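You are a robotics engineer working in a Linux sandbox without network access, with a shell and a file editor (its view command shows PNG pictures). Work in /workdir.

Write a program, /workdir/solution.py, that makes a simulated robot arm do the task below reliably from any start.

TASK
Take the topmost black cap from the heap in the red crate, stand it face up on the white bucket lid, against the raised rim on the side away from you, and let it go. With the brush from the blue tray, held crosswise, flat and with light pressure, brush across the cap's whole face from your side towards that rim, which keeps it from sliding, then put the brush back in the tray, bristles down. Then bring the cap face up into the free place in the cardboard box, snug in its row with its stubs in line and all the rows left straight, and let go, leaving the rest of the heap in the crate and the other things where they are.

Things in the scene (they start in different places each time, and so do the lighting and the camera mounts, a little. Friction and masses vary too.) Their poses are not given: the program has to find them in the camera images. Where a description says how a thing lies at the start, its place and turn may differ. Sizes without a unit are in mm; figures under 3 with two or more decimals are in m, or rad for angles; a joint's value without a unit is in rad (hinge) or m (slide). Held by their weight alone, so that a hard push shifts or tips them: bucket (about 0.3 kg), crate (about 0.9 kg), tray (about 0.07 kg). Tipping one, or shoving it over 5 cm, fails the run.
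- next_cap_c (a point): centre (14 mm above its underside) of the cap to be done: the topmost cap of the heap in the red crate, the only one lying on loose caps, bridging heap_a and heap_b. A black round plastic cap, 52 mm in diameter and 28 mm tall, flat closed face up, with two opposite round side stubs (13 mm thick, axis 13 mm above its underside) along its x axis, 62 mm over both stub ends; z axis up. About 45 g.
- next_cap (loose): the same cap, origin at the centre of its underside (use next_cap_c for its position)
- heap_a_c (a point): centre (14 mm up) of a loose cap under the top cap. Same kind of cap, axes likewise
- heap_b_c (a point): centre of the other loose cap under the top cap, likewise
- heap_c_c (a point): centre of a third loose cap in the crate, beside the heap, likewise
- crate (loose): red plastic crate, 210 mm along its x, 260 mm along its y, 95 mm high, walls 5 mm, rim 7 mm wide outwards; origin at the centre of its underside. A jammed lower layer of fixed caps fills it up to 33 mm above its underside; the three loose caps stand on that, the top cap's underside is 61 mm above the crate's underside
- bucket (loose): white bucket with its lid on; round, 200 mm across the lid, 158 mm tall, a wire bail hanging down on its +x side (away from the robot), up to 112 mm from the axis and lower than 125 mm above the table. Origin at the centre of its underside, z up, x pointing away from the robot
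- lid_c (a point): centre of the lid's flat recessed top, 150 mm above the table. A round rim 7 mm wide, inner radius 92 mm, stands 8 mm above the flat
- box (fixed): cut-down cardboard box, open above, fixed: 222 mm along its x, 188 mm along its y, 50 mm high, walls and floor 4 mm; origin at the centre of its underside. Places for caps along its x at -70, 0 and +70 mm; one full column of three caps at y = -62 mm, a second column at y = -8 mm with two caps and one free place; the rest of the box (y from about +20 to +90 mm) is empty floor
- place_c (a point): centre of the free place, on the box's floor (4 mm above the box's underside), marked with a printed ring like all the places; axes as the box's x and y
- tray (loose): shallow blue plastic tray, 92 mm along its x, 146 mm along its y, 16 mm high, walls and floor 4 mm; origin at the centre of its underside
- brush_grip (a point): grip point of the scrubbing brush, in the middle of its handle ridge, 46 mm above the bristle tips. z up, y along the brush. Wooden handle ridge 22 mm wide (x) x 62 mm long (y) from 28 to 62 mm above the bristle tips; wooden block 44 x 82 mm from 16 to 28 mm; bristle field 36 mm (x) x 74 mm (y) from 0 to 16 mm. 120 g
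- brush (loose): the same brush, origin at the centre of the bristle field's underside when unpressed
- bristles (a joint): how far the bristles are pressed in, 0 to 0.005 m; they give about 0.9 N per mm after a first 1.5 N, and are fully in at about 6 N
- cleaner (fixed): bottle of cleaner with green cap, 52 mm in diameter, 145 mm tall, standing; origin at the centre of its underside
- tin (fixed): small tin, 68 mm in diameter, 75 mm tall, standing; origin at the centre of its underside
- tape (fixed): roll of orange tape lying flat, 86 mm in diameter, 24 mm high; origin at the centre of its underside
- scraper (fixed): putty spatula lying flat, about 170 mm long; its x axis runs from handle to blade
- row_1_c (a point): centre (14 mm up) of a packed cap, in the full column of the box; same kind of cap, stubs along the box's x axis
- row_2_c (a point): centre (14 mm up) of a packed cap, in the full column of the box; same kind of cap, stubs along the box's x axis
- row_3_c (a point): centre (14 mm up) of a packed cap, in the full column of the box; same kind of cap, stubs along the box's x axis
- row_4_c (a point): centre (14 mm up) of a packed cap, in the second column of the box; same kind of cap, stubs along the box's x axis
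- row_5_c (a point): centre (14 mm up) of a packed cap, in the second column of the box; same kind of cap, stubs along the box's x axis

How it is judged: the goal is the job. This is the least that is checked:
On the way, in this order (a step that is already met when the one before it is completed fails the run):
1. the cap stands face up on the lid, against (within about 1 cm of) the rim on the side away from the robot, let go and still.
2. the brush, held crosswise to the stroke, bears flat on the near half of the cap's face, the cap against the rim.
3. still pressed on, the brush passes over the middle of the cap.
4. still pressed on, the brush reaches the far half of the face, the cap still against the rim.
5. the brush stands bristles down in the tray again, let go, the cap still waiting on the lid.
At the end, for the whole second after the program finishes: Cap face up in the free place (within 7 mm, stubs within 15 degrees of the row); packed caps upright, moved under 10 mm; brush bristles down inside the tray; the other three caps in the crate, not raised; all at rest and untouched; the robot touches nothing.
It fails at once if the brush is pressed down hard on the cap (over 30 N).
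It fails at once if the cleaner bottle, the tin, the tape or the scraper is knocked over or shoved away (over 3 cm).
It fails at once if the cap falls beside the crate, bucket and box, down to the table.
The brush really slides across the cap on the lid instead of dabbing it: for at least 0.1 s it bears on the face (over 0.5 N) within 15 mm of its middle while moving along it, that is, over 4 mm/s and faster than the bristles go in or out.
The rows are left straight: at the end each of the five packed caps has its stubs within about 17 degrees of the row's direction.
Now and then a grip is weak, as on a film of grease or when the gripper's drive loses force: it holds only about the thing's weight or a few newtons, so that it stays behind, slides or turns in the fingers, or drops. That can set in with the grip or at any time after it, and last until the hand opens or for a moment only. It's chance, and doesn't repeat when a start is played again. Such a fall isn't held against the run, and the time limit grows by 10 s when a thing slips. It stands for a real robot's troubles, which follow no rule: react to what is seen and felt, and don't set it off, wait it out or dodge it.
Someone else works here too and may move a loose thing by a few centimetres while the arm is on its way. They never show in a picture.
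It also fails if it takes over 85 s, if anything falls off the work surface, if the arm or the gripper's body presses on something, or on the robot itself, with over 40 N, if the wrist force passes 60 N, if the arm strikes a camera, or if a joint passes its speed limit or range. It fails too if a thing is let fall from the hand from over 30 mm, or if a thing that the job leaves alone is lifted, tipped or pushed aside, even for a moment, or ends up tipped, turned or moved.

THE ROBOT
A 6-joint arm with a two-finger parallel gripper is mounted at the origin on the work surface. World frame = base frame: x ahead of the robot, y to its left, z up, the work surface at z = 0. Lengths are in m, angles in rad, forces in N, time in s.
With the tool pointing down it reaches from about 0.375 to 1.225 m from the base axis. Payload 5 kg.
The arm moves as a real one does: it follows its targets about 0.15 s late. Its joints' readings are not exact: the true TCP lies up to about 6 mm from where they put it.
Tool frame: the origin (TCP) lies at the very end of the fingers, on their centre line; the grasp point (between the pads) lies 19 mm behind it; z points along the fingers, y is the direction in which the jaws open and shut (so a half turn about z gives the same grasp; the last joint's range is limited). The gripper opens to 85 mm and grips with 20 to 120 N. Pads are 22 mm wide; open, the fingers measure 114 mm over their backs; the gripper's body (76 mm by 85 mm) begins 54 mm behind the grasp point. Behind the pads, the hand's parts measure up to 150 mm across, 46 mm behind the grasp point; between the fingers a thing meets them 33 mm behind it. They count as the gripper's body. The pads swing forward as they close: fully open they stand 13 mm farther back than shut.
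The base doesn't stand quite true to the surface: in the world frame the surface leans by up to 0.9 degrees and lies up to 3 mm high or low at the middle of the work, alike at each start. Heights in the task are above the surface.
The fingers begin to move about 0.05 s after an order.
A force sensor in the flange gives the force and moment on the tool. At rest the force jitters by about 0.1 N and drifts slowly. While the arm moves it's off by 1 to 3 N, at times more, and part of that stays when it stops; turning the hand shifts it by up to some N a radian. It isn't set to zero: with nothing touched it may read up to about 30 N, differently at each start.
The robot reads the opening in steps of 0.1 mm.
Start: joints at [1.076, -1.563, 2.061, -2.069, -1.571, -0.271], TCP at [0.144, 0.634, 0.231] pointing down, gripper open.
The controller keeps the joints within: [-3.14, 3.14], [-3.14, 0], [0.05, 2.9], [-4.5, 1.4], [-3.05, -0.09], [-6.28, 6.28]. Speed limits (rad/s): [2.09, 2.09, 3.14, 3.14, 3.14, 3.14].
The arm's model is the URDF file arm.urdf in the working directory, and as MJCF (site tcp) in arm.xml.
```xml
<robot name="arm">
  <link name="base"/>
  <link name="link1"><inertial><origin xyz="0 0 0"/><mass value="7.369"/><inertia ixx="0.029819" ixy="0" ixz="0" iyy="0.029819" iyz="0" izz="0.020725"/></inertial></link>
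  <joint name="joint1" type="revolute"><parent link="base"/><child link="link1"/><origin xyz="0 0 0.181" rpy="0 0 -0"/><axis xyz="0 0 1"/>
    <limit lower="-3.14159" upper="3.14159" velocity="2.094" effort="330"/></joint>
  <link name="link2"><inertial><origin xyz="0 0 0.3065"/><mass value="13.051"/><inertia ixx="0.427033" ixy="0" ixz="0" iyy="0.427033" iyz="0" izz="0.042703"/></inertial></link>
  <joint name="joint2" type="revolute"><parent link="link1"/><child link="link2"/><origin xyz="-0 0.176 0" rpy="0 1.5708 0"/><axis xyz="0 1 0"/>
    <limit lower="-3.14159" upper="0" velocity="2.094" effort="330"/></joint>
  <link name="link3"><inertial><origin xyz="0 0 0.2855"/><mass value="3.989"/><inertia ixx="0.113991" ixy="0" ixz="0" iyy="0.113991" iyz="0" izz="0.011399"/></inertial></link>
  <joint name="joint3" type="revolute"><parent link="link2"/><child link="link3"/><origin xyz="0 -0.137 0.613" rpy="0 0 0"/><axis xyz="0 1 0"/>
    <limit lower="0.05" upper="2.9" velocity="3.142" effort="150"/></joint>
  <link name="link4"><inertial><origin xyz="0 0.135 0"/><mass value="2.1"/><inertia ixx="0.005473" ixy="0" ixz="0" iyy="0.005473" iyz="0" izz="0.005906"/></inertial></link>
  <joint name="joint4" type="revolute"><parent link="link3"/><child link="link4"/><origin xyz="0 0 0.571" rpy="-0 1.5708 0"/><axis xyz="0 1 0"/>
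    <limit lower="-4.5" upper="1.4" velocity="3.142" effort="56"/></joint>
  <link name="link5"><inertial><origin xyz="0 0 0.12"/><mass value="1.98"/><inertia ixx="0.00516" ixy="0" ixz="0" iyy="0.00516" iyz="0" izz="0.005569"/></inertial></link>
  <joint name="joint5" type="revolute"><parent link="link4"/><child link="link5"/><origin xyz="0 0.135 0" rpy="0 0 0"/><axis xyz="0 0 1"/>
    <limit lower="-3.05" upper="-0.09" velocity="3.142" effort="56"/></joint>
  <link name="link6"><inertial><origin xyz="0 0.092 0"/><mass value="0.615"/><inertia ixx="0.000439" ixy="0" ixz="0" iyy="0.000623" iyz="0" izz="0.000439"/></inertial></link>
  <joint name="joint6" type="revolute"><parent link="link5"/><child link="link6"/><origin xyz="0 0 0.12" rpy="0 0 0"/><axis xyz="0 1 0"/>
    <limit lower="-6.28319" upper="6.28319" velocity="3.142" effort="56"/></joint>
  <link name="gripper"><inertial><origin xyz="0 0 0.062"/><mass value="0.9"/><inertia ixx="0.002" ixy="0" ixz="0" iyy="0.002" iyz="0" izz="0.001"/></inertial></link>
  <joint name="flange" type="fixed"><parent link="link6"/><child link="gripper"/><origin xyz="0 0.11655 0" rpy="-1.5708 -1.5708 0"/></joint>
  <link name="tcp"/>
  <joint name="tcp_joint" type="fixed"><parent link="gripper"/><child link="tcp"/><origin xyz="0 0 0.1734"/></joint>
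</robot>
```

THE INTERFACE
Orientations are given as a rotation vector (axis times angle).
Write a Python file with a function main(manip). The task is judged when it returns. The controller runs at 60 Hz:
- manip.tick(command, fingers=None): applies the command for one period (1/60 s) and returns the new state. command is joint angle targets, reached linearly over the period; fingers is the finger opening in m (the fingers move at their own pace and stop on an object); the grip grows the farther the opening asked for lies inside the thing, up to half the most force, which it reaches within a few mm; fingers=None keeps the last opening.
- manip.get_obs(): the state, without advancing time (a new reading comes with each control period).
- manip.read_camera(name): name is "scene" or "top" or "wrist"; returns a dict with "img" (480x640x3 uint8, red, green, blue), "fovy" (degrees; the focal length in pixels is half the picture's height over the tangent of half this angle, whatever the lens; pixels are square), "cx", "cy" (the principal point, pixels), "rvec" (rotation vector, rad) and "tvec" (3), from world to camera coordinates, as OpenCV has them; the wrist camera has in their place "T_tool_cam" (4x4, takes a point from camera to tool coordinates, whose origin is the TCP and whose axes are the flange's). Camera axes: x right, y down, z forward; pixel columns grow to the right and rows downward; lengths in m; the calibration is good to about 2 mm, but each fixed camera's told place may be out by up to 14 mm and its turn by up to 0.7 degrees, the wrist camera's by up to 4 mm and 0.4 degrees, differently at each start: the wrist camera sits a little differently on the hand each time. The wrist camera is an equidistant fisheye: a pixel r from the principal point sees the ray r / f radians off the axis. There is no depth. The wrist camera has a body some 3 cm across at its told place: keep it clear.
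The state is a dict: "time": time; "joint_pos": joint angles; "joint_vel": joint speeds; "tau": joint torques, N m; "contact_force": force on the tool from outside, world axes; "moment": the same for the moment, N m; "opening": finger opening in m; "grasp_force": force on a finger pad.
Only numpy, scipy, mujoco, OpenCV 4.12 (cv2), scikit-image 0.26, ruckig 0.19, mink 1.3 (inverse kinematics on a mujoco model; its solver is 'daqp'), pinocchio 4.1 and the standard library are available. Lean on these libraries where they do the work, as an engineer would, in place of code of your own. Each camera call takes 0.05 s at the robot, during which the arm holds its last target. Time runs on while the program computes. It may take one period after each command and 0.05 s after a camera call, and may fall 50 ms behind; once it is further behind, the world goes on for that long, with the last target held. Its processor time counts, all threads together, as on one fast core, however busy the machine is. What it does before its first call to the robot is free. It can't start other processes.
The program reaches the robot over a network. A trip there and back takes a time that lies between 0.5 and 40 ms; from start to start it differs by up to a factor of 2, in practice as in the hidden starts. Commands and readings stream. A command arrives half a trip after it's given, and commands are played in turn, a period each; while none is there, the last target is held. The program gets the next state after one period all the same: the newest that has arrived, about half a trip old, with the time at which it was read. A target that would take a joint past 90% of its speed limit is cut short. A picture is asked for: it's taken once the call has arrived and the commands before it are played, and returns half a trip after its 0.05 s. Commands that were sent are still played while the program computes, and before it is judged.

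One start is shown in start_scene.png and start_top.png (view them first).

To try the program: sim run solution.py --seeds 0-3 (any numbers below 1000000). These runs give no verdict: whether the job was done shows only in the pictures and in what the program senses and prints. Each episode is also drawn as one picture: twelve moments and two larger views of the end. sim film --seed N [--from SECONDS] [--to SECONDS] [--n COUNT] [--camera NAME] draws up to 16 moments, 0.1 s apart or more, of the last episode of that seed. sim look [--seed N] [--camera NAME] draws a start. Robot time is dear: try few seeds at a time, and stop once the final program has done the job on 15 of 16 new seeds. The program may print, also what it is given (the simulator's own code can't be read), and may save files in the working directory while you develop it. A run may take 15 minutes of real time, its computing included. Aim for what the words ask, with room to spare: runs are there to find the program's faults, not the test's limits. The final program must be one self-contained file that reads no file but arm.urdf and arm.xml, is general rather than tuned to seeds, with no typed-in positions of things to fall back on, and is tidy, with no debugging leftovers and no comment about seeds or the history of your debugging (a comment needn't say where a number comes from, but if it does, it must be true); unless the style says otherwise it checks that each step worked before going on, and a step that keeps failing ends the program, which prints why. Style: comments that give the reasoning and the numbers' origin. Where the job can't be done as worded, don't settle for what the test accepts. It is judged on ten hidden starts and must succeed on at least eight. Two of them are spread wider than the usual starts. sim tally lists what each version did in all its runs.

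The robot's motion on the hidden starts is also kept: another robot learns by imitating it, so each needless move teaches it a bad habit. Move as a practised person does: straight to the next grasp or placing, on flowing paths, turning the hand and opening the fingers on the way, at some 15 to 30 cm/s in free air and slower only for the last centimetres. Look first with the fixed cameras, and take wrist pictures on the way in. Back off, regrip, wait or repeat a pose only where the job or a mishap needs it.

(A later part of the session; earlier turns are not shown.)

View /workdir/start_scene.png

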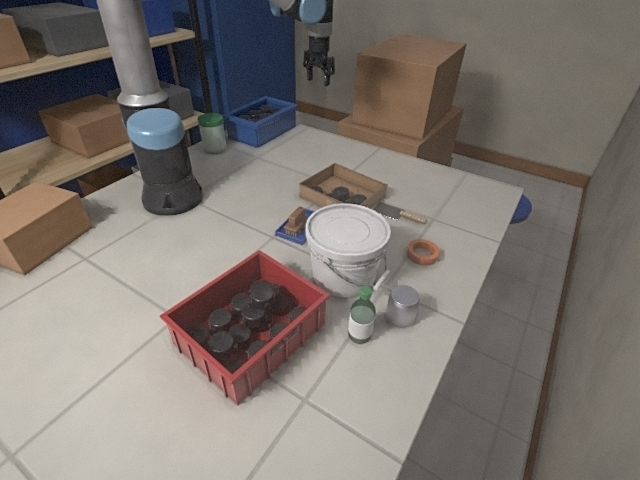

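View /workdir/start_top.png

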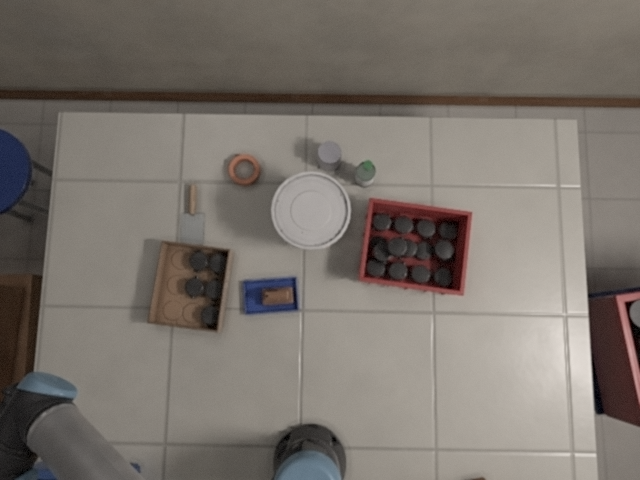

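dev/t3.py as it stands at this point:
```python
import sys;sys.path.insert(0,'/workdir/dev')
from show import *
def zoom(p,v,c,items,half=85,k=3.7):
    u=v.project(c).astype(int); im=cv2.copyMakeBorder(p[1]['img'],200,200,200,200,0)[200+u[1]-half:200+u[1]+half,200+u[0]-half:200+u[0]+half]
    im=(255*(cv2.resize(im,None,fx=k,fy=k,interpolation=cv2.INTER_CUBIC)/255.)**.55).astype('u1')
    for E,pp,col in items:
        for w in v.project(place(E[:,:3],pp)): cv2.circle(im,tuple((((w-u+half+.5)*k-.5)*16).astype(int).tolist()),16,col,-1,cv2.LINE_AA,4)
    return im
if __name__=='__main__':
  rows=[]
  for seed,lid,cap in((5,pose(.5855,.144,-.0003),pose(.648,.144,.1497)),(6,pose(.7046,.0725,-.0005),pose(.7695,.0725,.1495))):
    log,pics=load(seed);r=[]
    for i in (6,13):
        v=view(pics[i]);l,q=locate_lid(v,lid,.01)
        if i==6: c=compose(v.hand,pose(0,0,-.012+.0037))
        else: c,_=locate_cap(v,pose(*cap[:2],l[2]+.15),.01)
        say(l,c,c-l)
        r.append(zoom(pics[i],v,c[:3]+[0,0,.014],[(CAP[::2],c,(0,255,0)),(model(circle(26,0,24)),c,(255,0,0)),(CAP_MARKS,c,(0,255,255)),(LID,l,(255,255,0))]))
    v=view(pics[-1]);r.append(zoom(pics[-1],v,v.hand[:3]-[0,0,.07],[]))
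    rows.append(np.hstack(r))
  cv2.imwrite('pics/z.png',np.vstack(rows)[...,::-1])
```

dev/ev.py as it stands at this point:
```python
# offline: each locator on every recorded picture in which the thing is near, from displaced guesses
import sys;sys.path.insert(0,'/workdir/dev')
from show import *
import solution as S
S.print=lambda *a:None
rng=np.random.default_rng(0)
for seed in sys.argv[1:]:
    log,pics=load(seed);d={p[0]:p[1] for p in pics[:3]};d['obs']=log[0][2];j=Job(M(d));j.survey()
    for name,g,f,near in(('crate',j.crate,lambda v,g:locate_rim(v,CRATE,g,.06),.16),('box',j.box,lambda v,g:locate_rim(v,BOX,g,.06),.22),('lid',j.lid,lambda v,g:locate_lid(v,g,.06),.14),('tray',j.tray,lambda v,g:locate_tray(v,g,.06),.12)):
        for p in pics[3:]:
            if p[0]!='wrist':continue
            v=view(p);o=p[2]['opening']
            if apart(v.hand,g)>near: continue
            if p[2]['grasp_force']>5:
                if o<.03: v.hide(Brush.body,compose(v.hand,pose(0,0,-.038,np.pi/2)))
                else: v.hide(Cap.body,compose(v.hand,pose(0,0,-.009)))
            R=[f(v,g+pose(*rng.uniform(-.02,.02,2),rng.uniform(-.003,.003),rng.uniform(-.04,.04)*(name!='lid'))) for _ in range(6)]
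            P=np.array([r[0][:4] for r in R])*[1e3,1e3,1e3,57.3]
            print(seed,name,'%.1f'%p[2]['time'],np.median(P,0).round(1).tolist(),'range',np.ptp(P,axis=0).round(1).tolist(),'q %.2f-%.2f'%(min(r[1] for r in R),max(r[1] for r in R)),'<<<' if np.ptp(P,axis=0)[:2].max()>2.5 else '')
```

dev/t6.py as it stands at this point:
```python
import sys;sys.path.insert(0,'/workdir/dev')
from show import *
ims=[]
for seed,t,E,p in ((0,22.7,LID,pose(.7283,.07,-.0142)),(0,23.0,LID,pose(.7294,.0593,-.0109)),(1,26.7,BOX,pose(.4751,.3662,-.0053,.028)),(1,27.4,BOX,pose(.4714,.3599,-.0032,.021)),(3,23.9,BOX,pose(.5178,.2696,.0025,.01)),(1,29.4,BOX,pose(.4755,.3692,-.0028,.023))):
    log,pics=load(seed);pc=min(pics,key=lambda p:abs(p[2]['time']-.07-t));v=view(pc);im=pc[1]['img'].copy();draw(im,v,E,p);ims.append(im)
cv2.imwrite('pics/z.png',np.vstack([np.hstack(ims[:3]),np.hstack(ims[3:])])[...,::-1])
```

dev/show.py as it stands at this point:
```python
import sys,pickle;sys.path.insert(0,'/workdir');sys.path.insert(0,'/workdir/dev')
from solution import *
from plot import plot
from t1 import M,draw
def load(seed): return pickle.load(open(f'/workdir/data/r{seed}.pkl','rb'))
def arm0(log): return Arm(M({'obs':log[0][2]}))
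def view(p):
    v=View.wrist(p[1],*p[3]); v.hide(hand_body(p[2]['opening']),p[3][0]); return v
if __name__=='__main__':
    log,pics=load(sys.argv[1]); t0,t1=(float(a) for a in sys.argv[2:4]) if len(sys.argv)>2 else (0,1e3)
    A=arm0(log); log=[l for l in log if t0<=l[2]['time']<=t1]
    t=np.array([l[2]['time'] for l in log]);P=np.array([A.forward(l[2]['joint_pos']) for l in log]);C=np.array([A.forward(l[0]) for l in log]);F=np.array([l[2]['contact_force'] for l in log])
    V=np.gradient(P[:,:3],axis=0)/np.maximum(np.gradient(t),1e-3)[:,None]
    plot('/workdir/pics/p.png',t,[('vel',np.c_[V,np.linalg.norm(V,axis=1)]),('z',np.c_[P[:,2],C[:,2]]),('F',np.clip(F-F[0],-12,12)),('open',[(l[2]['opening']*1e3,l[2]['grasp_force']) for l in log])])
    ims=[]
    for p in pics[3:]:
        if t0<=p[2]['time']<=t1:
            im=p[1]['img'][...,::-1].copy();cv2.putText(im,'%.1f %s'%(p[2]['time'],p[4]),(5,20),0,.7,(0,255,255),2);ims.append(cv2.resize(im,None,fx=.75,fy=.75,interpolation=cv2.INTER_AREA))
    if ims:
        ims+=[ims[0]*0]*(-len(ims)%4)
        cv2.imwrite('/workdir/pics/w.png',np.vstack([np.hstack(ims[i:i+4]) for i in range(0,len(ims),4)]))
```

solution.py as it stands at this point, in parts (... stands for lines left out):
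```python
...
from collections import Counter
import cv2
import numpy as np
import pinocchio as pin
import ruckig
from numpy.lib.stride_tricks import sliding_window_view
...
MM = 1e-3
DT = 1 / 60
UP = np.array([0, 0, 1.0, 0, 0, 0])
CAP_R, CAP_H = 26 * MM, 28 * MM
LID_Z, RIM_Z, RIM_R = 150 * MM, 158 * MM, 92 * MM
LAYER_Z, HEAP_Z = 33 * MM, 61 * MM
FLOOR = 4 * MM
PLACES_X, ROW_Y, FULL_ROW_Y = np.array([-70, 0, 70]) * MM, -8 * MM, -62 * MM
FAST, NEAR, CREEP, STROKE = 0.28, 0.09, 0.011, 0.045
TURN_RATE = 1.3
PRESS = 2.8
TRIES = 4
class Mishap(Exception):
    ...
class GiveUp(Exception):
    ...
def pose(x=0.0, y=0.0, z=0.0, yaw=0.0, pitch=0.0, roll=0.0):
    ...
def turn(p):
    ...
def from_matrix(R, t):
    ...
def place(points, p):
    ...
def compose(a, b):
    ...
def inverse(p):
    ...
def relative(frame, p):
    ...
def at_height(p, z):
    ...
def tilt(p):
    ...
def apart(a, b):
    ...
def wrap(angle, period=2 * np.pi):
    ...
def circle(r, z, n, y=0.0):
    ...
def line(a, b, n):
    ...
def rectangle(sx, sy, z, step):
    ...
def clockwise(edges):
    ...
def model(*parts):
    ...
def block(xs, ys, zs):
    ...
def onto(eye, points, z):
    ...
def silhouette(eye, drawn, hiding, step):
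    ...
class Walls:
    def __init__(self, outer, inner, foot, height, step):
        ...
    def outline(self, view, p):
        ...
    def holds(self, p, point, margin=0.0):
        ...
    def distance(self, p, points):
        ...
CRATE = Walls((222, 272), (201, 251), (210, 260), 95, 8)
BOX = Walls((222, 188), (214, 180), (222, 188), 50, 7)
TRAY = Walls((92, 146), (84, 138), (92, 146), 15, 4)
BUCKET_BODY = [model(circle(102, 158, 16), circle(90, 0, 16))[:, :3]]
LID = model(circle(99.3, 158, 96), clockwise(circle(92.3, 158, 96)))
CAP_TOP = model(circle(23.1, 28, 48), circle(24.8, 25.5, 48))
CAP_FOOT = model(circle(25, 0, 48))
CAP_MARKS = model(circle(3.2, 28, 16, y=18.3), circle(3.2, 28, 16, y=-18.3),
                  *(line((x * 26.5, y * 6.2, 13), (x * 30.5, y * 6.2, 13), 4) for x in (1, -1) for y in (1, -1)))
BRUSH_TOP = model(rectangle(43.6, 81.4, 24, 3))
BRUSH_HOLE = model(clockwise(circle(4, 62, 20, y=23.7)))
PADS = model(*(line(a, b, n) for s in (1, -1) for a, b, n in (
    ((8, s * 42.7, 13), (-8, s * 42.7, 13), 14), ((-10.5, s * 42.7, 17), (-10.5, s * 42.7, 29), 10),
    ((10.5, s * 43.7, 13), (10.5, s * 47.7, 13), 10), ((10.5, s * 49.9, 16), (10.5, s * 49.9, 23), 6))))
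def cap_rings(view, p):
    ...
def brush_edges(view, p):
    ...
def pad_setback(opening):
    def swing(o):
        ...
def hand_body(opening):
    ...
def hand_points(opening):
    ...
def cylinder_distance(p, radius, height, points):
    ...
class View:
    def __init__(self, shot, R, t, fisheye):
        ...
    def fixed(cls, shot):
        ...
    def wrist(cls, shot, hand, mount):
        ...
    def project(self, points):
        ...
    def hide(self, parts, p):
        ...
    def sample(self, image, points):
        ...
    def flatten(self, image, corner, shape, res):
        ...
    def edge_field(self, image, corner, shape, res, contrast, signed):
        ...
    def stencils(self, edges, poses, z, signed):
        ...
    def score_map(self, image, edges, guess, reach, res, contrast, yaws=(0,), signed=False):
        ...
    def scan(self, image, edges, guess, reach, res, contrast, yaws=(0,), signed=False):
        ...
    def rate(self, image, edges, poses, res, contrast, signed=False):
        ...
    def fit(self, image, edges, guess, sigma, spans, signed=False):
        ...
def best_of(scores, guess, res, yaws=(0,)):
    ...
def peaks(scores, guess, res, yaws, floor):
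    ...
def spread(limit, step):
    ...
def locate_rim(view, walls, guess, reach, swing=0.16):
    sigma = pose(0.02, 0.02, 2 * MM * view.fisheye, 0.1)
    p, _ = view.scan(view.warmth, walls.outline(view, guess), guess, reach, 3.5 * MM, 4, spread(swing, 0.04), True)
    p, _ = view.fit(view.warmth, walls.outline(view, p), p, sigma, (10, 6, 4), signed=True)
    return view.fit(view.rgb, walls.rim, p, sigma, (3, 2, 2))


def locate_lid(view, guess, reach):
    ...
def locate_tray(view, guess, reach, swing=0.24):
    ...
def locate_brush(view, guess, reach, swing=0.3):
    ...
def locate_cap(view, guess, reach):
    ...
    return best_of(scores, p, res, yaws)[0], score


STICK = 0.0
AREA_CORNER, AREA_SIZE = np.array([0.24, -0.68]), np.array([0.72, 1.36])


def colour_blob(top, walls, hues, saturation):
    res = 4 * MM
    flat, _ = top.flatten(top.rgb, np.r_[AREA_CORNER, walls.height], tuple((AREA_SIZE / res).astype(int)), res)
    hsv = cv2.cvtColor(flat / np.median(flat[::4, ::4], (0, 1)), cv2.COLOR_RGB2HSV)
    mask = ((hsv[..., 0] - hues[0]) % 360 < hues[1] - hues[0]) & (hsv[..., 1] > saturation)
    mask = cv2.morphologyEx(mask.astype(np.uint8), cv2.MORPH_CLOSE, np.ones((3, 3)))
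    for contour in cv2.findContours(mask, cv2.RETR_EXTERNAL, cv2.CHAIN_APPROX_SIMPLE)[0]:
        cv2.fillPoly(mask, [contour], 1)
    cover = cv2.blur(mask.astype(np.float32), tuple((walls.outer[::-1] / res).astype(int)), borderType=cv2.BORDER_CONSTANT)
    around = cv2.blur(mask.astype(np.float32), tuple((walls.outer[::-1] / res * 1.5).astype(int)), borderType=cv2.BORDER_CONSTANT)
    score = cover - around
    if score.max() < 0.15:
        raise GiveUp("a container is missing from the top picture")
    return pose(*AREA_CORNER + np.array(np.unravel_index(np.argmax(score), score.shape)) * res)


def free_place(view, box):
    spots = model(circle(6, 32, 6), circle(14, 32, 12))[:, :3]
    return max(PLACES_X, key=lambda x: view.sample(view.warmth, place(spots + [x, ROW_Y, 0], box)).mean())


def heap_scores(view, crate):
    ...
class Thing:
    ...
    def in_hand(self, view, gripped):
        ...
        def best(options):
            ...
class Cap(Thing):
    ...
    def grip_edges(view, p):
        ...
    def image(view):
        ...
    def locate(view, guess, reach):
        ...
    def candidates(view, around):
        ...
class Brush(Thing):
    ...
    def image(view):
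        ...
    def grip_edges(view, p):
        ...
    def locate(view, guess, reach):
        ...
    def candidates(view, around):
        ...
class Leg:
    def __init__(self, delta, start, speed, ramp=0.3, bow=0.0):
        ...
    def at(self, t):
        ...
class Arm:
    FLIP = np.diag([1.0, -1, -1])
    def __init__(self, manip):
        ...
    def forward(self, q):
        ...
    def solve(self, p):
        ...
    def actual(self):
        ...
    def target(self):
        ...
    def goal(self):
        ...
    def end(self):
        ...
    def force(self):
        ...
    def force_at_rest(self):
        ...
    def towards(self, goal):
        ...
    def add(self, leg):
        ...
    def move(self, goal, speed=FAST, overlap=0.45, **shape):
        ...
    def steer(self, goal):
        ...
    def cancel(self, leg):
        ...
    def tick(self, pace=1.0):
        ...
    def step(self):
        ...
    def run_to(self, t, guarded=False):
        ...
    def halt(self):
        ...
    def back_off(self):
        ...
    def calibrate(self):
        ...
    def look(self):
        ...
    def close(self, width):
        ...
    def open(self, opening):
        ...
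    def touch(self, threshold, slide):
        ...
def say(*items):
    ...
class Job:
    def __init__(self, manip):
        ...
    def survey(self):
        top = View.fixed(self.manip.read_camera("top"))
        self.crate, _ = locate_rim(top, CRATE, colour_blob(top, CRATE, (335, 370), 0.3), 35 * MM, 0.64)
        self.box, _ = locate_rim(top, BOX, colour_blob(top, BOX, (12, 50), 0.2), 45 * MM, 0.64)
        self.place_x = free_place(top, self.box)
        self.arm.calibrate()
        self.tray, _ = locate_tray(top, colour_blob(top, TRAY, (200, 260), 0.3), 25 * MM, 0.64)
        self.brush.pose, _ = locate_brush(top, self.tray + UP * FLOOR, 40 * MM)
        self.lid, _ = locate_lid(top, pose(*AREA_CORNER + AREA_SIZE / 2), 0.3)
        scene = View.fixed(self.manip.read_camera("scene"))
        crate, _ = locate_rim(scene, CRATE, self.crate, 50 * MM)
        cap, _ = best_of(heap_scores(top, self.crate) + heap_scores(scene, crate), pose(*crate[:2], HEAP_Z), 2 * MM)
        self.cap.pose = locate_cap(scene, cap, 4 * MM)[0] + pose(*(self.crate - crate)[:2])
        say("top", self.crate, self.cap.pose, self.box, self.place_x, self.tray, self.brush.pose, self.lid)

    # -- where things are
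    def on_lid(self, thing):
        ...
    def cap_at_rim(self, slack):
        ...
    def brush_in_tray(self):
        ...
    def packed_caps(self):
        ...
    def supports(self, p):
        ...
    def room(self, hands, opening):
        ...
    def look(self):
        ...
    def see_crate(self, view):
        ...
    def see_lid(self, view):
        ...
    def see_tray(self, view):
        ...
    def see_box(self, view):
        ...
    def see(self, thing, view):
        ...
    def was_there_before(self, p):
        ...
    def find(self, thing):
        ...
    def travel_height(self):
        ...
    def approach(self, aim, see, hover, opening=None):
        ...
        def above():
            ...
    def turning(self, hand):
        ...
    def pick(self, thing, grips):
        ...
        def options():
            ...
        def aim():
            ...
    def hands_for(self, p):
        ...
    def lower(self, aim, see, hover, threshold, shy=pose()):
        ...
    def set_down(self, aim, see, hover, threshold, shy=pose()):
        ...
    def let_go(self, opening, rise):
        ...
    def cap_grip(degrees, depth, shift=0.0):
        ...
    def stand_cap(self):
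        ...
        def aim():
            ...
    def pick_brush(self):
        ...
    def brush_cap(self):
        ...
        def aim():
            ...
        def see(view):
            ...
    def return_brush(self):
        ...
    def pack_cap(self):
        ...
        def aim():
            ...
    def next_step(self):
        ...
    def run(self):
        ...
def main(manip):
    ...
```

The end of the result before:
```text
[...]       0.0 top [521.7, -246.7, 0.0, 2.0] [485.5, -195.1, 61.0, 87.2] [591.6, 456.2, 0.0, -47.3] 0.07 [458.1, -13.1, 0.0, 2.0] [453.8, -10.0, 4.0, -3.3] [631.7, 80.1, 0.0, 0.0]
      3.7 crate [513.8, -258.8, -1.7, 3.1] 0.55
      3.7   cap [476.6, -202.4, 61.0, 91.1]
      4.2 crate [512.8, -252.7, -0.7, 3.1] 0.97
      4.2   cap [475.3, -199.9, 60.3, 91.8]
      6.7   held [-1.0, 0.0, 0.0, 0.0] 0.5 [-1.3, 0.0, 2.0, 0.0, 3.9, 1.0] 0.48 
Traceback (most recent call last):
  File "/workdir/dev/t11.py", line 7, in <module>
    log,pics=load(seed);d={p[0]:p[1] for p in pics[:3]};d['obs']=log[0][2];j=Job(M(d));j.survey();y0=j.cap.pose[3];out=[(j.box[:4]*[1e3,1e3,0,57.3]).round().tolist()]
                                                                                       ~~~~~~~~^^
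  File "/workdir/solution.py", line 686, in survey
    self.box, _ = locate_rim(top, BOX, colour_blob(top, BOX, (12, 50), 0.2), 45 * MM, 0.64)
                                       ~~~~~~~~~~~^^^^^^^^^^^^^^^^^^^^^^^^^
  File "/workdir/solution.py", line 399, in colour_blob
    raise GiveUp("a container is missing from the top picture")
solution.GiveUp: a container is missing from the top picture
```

```bash
cd /workdir; cat > dev/t12.py <<'E'
import sys,time;sys.path.insert(0,'/workdir/dev')
from t3 import *
ims=[]
for seed in (13,6,11,4):
    c=load(seed)[1][0][1] if seed!=4 else pickle.load(open('data/s4.pkl','rb'))['top'];top=View.fixed(c)
    flat,_=top.flatten(top.rgb,np.r_[AREA_CORNER,.05],(180,340),.004);m=np.median(flat[::4,::4],(0,1));print(m);n=flat/m
    hsv=cv2.cvtColor(n.astype('f'),cv2.COLOR_RGB2HSV);ch=n/n.sum(2,keepdims=True)*3
    g=lambda x:np.repeat(np.clip(x,0,255)[...,None],3,2)
    ims.append(np.hstack([flat,g(hsv[...,1]*400),g(128+400*(ch[...,0]-ch[...,1])),g(128+800*(ch[...,1]-ch[...,2]))]))
cv2.imwrite('pics/z.png',cv2.resize(np.vstack(ims)[...,::-1].astype('u1'),None,fx=1.4,fy=1.4))
log,pics=load(13);v=view(pics[3]);p,q=locate_rim(v,CRATE,pose(.5217,-.2467,0,.035),.06);im=pics[3][1]['img'].copy();draw(im,v,CRATE.rim,p);cv2.imwrite('pics/w.png',im[...,::-1]);say(p,q)
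E
python3 dev/t12.py
```

View /workdir/pics/z.png

View /workdir/pics/w.png

```text
[128.28918  123.96463  118.482056]
[134.02592  132.03632  124.615875]
[149.71713 144.05865 139.31529]
[137.42894 130.67188 124.31946]
[513.8, -258.6, -1.7, 3.1] 0.54
```

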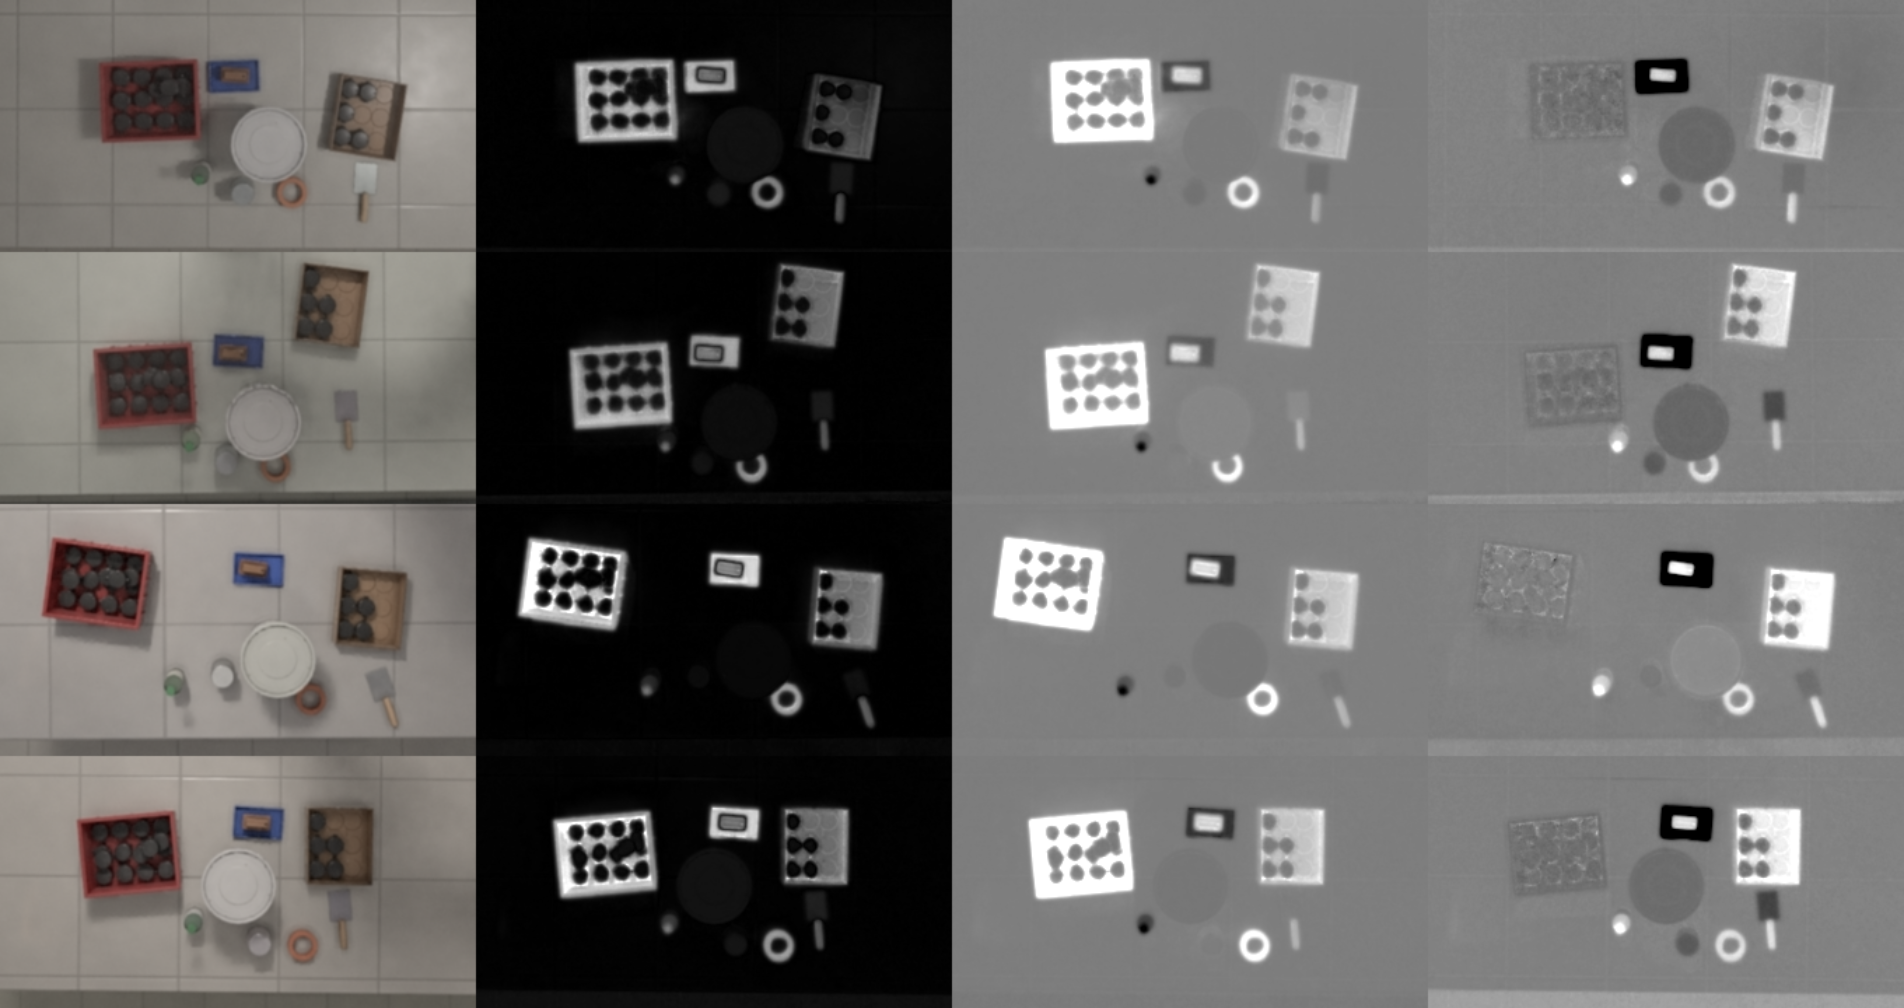

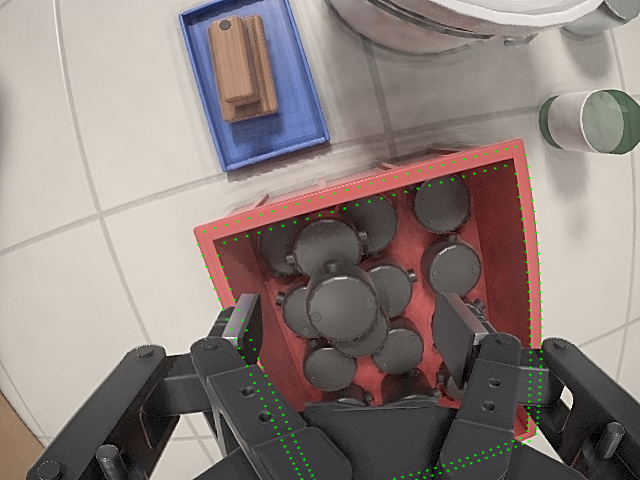

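```bash
cd /workdir; python3 - <<'E'
s=open('solution.py').read()
a=s.index("def colour_blob(");b=s.index("def free_place(")
s=s[:a]+'''def colour_blobs(top):
    res = 8 * MM
    flat, _ = top.flatten(top.rgb, np.r_[AREA_CORNER, 0.05], tuple((AREA_SIZE / res).astype(int)), res)
    flat /= np.median(flat[::2, ::2], (0, 1))
    red, green, blue = cv2.split(3 * flat / flat.sum(2, keepdims=True))
    places = []
    for walls, tint in ((CRATE, red - green - 4 * np.abs(green - blue) * 0.5), (BOX, np.minimum(red - green, 2 * (green - blue))),
                        (TRAY, blue - np.maximum(red, green))):
        tint = np.clip(tint - 0.04, 0, 0.15 if walls is BOX else 0.4)
        inside, around = (cv2.blur(tint, tuple((walls.outer[::-1] * k / res).astype(int)), borderType=cv2.BORDER_CONSTANT)
                          for k in (1, 1.5))
        places.append(pose(*AREA_CORNER + np.array(np.unravel_index(np.argmax(inside - around), tint.shape)) * res))
    return places


'''+s[b:]
s=s.replace("4 * np.abs(green - blue) * 0.5","2 * np.abs(green - blue)")
s=s.replace("        self.crate, _ = locate_rim(top, CRATE, colour_blob(top, CRATE, (335, 370), 0.3), 35 * MM, 0.64)","        crate, box, tray = colour_blobs(top)\n        self.crate, q1 = locate_rim(top, CRATE, crate, 45 * MM, 0.64)")
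s=s.replace("self.box, _ = locate_rim(top, BOX, colour_blob(top, BOX, (12, 50), 0.2), 45 * MM, 0.64)","self.box, q2 = locate_rim(top, BOX, box, 55 * MM, 0.64)")
s=s.replace("self.tray, _ = locate_tray(top, colour_blob(top, TRAY, (200, 260), 0.3), 25 * MM, 0.64)","self.tray, q3 = locate_tray(top, tray, 30 * MM, 0.64)")
s=s.replace("self.brush.pose, _ = locate_brush(top","self.brush.pose, q4 = locate_brush(top").replace("self.lid, _ = locate_lid(top","self.lid, q5 = locate_lid(top")
s=s.replace('''self.tray, self.brush.pose, self.lid)
''','''self.tray, self.brush.pose, self.lid)
        self.dbg = (q1, q2, q3, q4, q5, apart(self.crate, cr0), apart(self.box, box), apart(self.tray, tray))
''').replace("crate, box, tray = colour_blobs(top)","crate, box, tray = colour_blobs(top); cr0 = crate")
s=s.replace('''    return view.fit(view.rgb, walls.rim, p, sigma, (3, 2, 2))
''','''    if walls is CRATE and view.fisheye:
        p, _ = view.scan(view.rgb, walls.rim, p, 12 * MM, 1.5 * MM, 5, spread(0.02, 0.02))
    return view.fit(view.rgb, walls.rim, p, sigma, (3, 2, 2))
''')
open('solution.py','w').write(s)
E
cat > dev/t13.py <<'E'
import sys,time;sys.path.insert(0,'/workdir/dev')
from t3 import *
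import solution as S
S.print=lambda *a:None
for seed in sys.argv[1:]:
    log,pics=load(seed);d={p[0]:p[1] for p in pics[:3]};d['obs']=log[0][2];j=Job(M(d));t=time.time();j.survey();print(seed,np.round(j.dbg,3),round(time.time()-t,2),j.place_x)
E
python3 dev/t13.py 0 1 2 3 5 6 7 8 9 10 11 12 13 14; python3 dev/ev.py 7 8 9 10 11 12 13 14 | grep -E 'box|crate|<<<'
```

```text
0 [0.987 0.698 1.    1.    1.    0.015 0.003 0.003] 0.54 -0.07
1 [0.907 0.776 1.    1.    0.974 0.004 0.002 0.001] 0.29 0.07
2 [0.962 0.759 1.    1.    0.969 0.007 0.003 0.013] 0.22 0.0
3 [0.979 0.754 1.    1.    1.    0.013 0.002 0.006] 0.23 0.07
5 [1.    0.569 1.    1.    1.    0.006 0.006 0.005] 0.23 -0.07
6 [0.983 0.815 1.    1.    0.964 0.012 0.006 0.006] 0.24 -0.07
7 [1.    0.802 1.    1.    1.    0.003 0.005 0.008] 0.21 -0.07
8 [0.992 0.78  1.    1.    1.    0.004 0.001 0.008] 0.27 -0.07
9 [0.983 0.629 1.    1.    0.979 0.006 0.006 0.008] 0.29 0.0
10 [0.97  0.862 1.    1.    1.    0.01  0.002 0.003] 0.22 0.0
11 [0.962 0.858 1.    1.    0.964 0.004 0.005 0.007] 0.23 -0.07
12 [0.869 0.707 1.    1.    1.    0.009 0.004 0.005] 0.23 0.0
13 [0.975 0.728 1.    1.    1.    0.006 0.011 0.005] 0.22 0.0
14 [0.983 0.81  1.    1.    1.    0.006 0.006 0.006] 0.23 -0.07
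7 crate 3.8 [431.9, -252.1, -1.4, -8.7] range [0.1, 0.0, 0.4, 0.0] q 1.00-1.00 
7 crate 4.2 [431.8, -250.0, -1.6, -8.7] range [0.0, 0.0, 0.1, 0.0] q 1.00-1.00 
7 box 25.7 [474.8, 242.3, 1.0, 0.1] range [0.0, 0.0, 0.0, 0.0] q 0.93-0.93 
7 box 26.2 [475.5, 242.6, 0.1, -0.1] range [0.0, 0.0, 0.0, 0.0] q 0.99-0.99 
7 box 27.5 [439.6, 242.6, 0.5, -0.1] range [76.0, 0.2, 0.2, 0.1] q 0.39-0.60 <<<
7 box 28.6 [475.6, 242.5, 0.9, -0.1] range [0.0, 0.0, 0.0, 0.0] q 0.99-0.99 
8 crate 3.8 [546.1, -219.5, -1.3, -0.3] range [0.0, 0.0, 0.0, 0.0] q 0.98-0.99 
8 crate 4.5 [545.9, -217.3, -1.4, 0.6] range [0.0, 0.0, 0.0, 0.0] q 1.00-1.00 
8 crate 5.5 [545.2, -217.9, -1.2, -0.5] range [0.0, 0.0, 0.0, 0.0] q 0.99-0.99 
8 box 14.3 [458.9, 256.9, 1.4, -1.5] range [0.0, 0.0, 0.0, 0.0] q 1.00-1.00 
8 box 14.8 [460.1, 257.3, 0.7, -1.1] range [0.0, 0.0, 0.0, 0.0] q 0.88-0.91 
8 box 22.3 [457.8, 257.0, 1.7, -1.1] range [0.0, 0.0, 0.1, 0.0] q 0.96-0.96 
8 box 22.9 [460.0, 257.2, 0.7, -1.1] range [0.0, 0.0, 0.0, 0.0] q 0.89-0.92 
8 box 24.2 [459.5, 257.1, 1.4, -0.9] range [0.1, 9.7, 0.1, 0.0] q 0.27-0.92 <<<
8 box 24.8 [459.6, 257.1, 2.2, -0.9] range [6.6, 1.6, 4.3, 0.0] q 0.86-0.87 <<<
8 box 29.2 [461.5, 258.2, 1.1, -1.5] range [0.0, 0.0, 0.0, 0.0] q 0.96-0.96 
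8 box 29.8 [462.3, 258.8, -1.3, -1.5] range [0.0, 0.0, 0.0, 0.0] q 0.95-0.95 
8 box 30.9 [463.1, 257.9, 1.0, -1.5] range [76.6, 2.3, 0.4, 0.1] q 0.52-0.96 <<<
8 box 32.0 [462.7, 258.5, 1.4, -1.5] range [0.0, 0.0, 0.0, 0.0] q 0.91-0.92 
9 crate 3.9 [539.6, -261.3, -0.1, 7.8] range [0.4, 0.0, 3.7, 0.0] q 1.00-1.00 
9 crate 4.4 [537.8, -259.0, 0.1, 7.8] range [0.2, 0.7, 3.0, 0.0] q 1.00-1.00 
9 box 26.9 [424.8, 429.8, 1.0, 5.2] range [0.0, 0.0, 0.0, 0.0] q 0.98-0.98 
9 box 27.4 [427.1, 427.3, 0.4, 4.7] range [0.0, 0.0, 0.0, 0.0] q 0.98-0.99 
9 box 28.8 [427.9, 427.0, 1.0, 4.5] range [0.0, 0.0, 0.0, 0.0] q 0.89-0.92 
9 box 29.9 [427.6, 427.3, 1.8, 4.7] range [0.0, 0.0, 0.0, 0.0] q 1.00-1.00 
10 crate 4.2 [451.9, -407.6, -2.6, 4.5] range [0.0, 0.0, 0.0, 0.0] q 1.00-1.00 
10 crate 4.7 [451.5, -405.8, -1.3, 4.6] range [0.0, 0.0, 0.0, 0.0] q 1.00-1.00 
10 box 26.3 [596.5, 393.1, 1.1, -3.5] range [0.0, 0.0, 0.0, 0.0] q 0.98-0.98 
10 box 26.8 [597.2, 392.4, -0.1, -3.6] range [0.0, 0.0, 0.0, 0.0] q 0.99-0.99 
10 box 28.1 [597.4, 392.0, -0.4, -3.7] range [0.0, 0.0, 0.0, 0.0] q 0.95-0.95 
10 box 29.2 [597.2, 392.4, 0.6, -3.6] range [0.0, 0.0, 0.0, 0.0] q 0.96-0.96 
11 crate 4.2 [483.2, -396.2, -1.6, -7.2] range [1.1, 0.6, 0.2, 0.6] q 0.82-0.85 
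11 crate 4.7 [483.6, -394.5, -1.9, -7.4] range [0.0, 0.0, 0.0, 0.0] q 0.94-0.97 
11 box 26.2 [554.5, 386.0, 0.6, -4.5] range [0.1, 0.0, 0.1, 0.0] q 0.86-0.88 
11 box 26.7 [556.4, 385.6, -1.7, -4.5] range [0.0, 0.0, 0.0, 0.0] q 0.90-0.91 
11 box 27.9 [476.5, 391.4, 0.4, -4.4] range [85.3, 6.5, 0.1, 0.2] q 0.33-0.67 <<<
11 box 29.0 [555.5, 385.0, 0.9, -4.5] range [0.0, 0.0, 0.0, 0.0] q 0.88-0.90 
12 crate 4.0 [573.6, -313.0, -1.0, 4.3] range [0.2, 0.3, 3.0, 0.0] q 0.99-1.00 
12 crate 4.5 [573.1, -312.7, -0.5, 4.1] range [0.4, 0.4, 2.3, 0.0] q 0.95-0.98 
12 box 26.2 [582.2, 361.1, 1.6, 3.5] range [0.0, 0.0, 0.0, 0.0] q 0.96-0.97 
12 box 26.7 [583.1, 360.2, -0.4, 3.5] range [0.1, 0.2, 0.2, 0.0] q 0.88-0.94 
12 box 28.0 [583.4, 360.0, -0.6, 3.1] range [0.0, 0.0, 0.0, 0.0] q 0.86-0.89 
12 box 29.1 [583.1, 360.5, 0.5, 3.4] range [0.0, 0.0, 0.0, 0.0] q 0.85-0.87 
13 crate 3.8 [513.5, -254.7, -1.6, 3.1] range [0.0, 0.0, 0.0, 0.0] q 0.95-0.95 
13 crate 4.2 [512.8, -252.7, -0.7, 3.1] range [0.0, 0.0, 0.0, 0.0] q 0.97-0.97 
13 box 24.5 [558.0, 367.7, 1.0, -8.0] range [0.0, 0.0, 0.0, 0.0] q 1.00-1.00 
13 box 25.0 [558.5, 365.4, -1.1, -8.1] range [0.0, 0.0, 0.0, 0.0] q 1.00-1.00 
13 box 25.9 [558.8, 365.2, 1.3, -8.1] range [0.0, 0.0, 0.0, 0.0] q 1.00-1.00 
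13 box 26.9 [558.7, 365.2, 0.9, -8.1] range [3.3, 0.1, 3.0, 0.0] q 0.97-1.00 <<<
13 box 28.2 [558.8, 365.3, 0.9, -8.1] range [3.3, 0.1, 3.1, 0.0] q 0.96-1.00 <<<
13 box 29.1 [558.7, 365.2, 0.9, -8.1] range [0.0, 0.0, 0.0, 0.0] q 0.99-1.00 
13 box 30.1 [558.7, 365.2, 0.9, -8.1] range [0.0, 0.0, 0.0, 0.0] q 1.00-1.00 
13 box 31.4 [558.8, 365.3, 0.9, -8.1] range [0.0, 0.0, 0.0, 0.0] q 1.00-1.00 
13 box 32.4 [558.8, 365.2, 1.2, -8.1] range [0.0, 0.0, 0.0, 0.0] q 1.00-1.00 
13 box 33.3 [558.7, 365.2, 1.2, -8.1] range [3.3, 0.1, 3.0, 0.0] q 0.96-1.00 <<<
13 box 34.7 [558.8, 365.2, 0.8, -8.1] range [3.3, 0.1, 3.3, 0.0] q 0.95-0.99 <<<
13 box 35.6 [558.8, 365.1, 1.4, -8.1] range [3.4, 0.1, 3.2, 0.0] q 0.95-0.98 <<<
13 box 36.6 [558.7, 365.2, 1.2, -8.1] range [3.3, 0.1, 3.0, 0.0] q 0.96-0.99 <<<
14 crate 3.9 [521.3, -271.0, -1.8, 6.1] range [0.0, 0.0, 0.0, 0.0] q 0.90-0.92 
14 crate 4.3 [520.2, -269.1, -1.2, 6.0] range [0.0, 0.0, 0.0, 0.0] q 0.99-0.99 
14 box 24.7 [545.3, 267.8, -0.1, -6.0] range [0.0, 0.0, 0.0, 0.0] q 0.87-0.88 
14 box 25.2 [545.4, 267.4, -0.1, -5.9] range [0.0, 0.0, 0.0, 0.0] q 0.84-0.85 
14 box 26.5 [469.5, 275.3, -0.3, -6.3] range [84.1, 9.1, 0.2, 0.3] q 0.45-0.73 <<<
14 box 27.6 [545.4, 267.5, 0.2, -6.1] range [0.0, 0.0, 0.0, 0.0] q 0.90-0.91
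```

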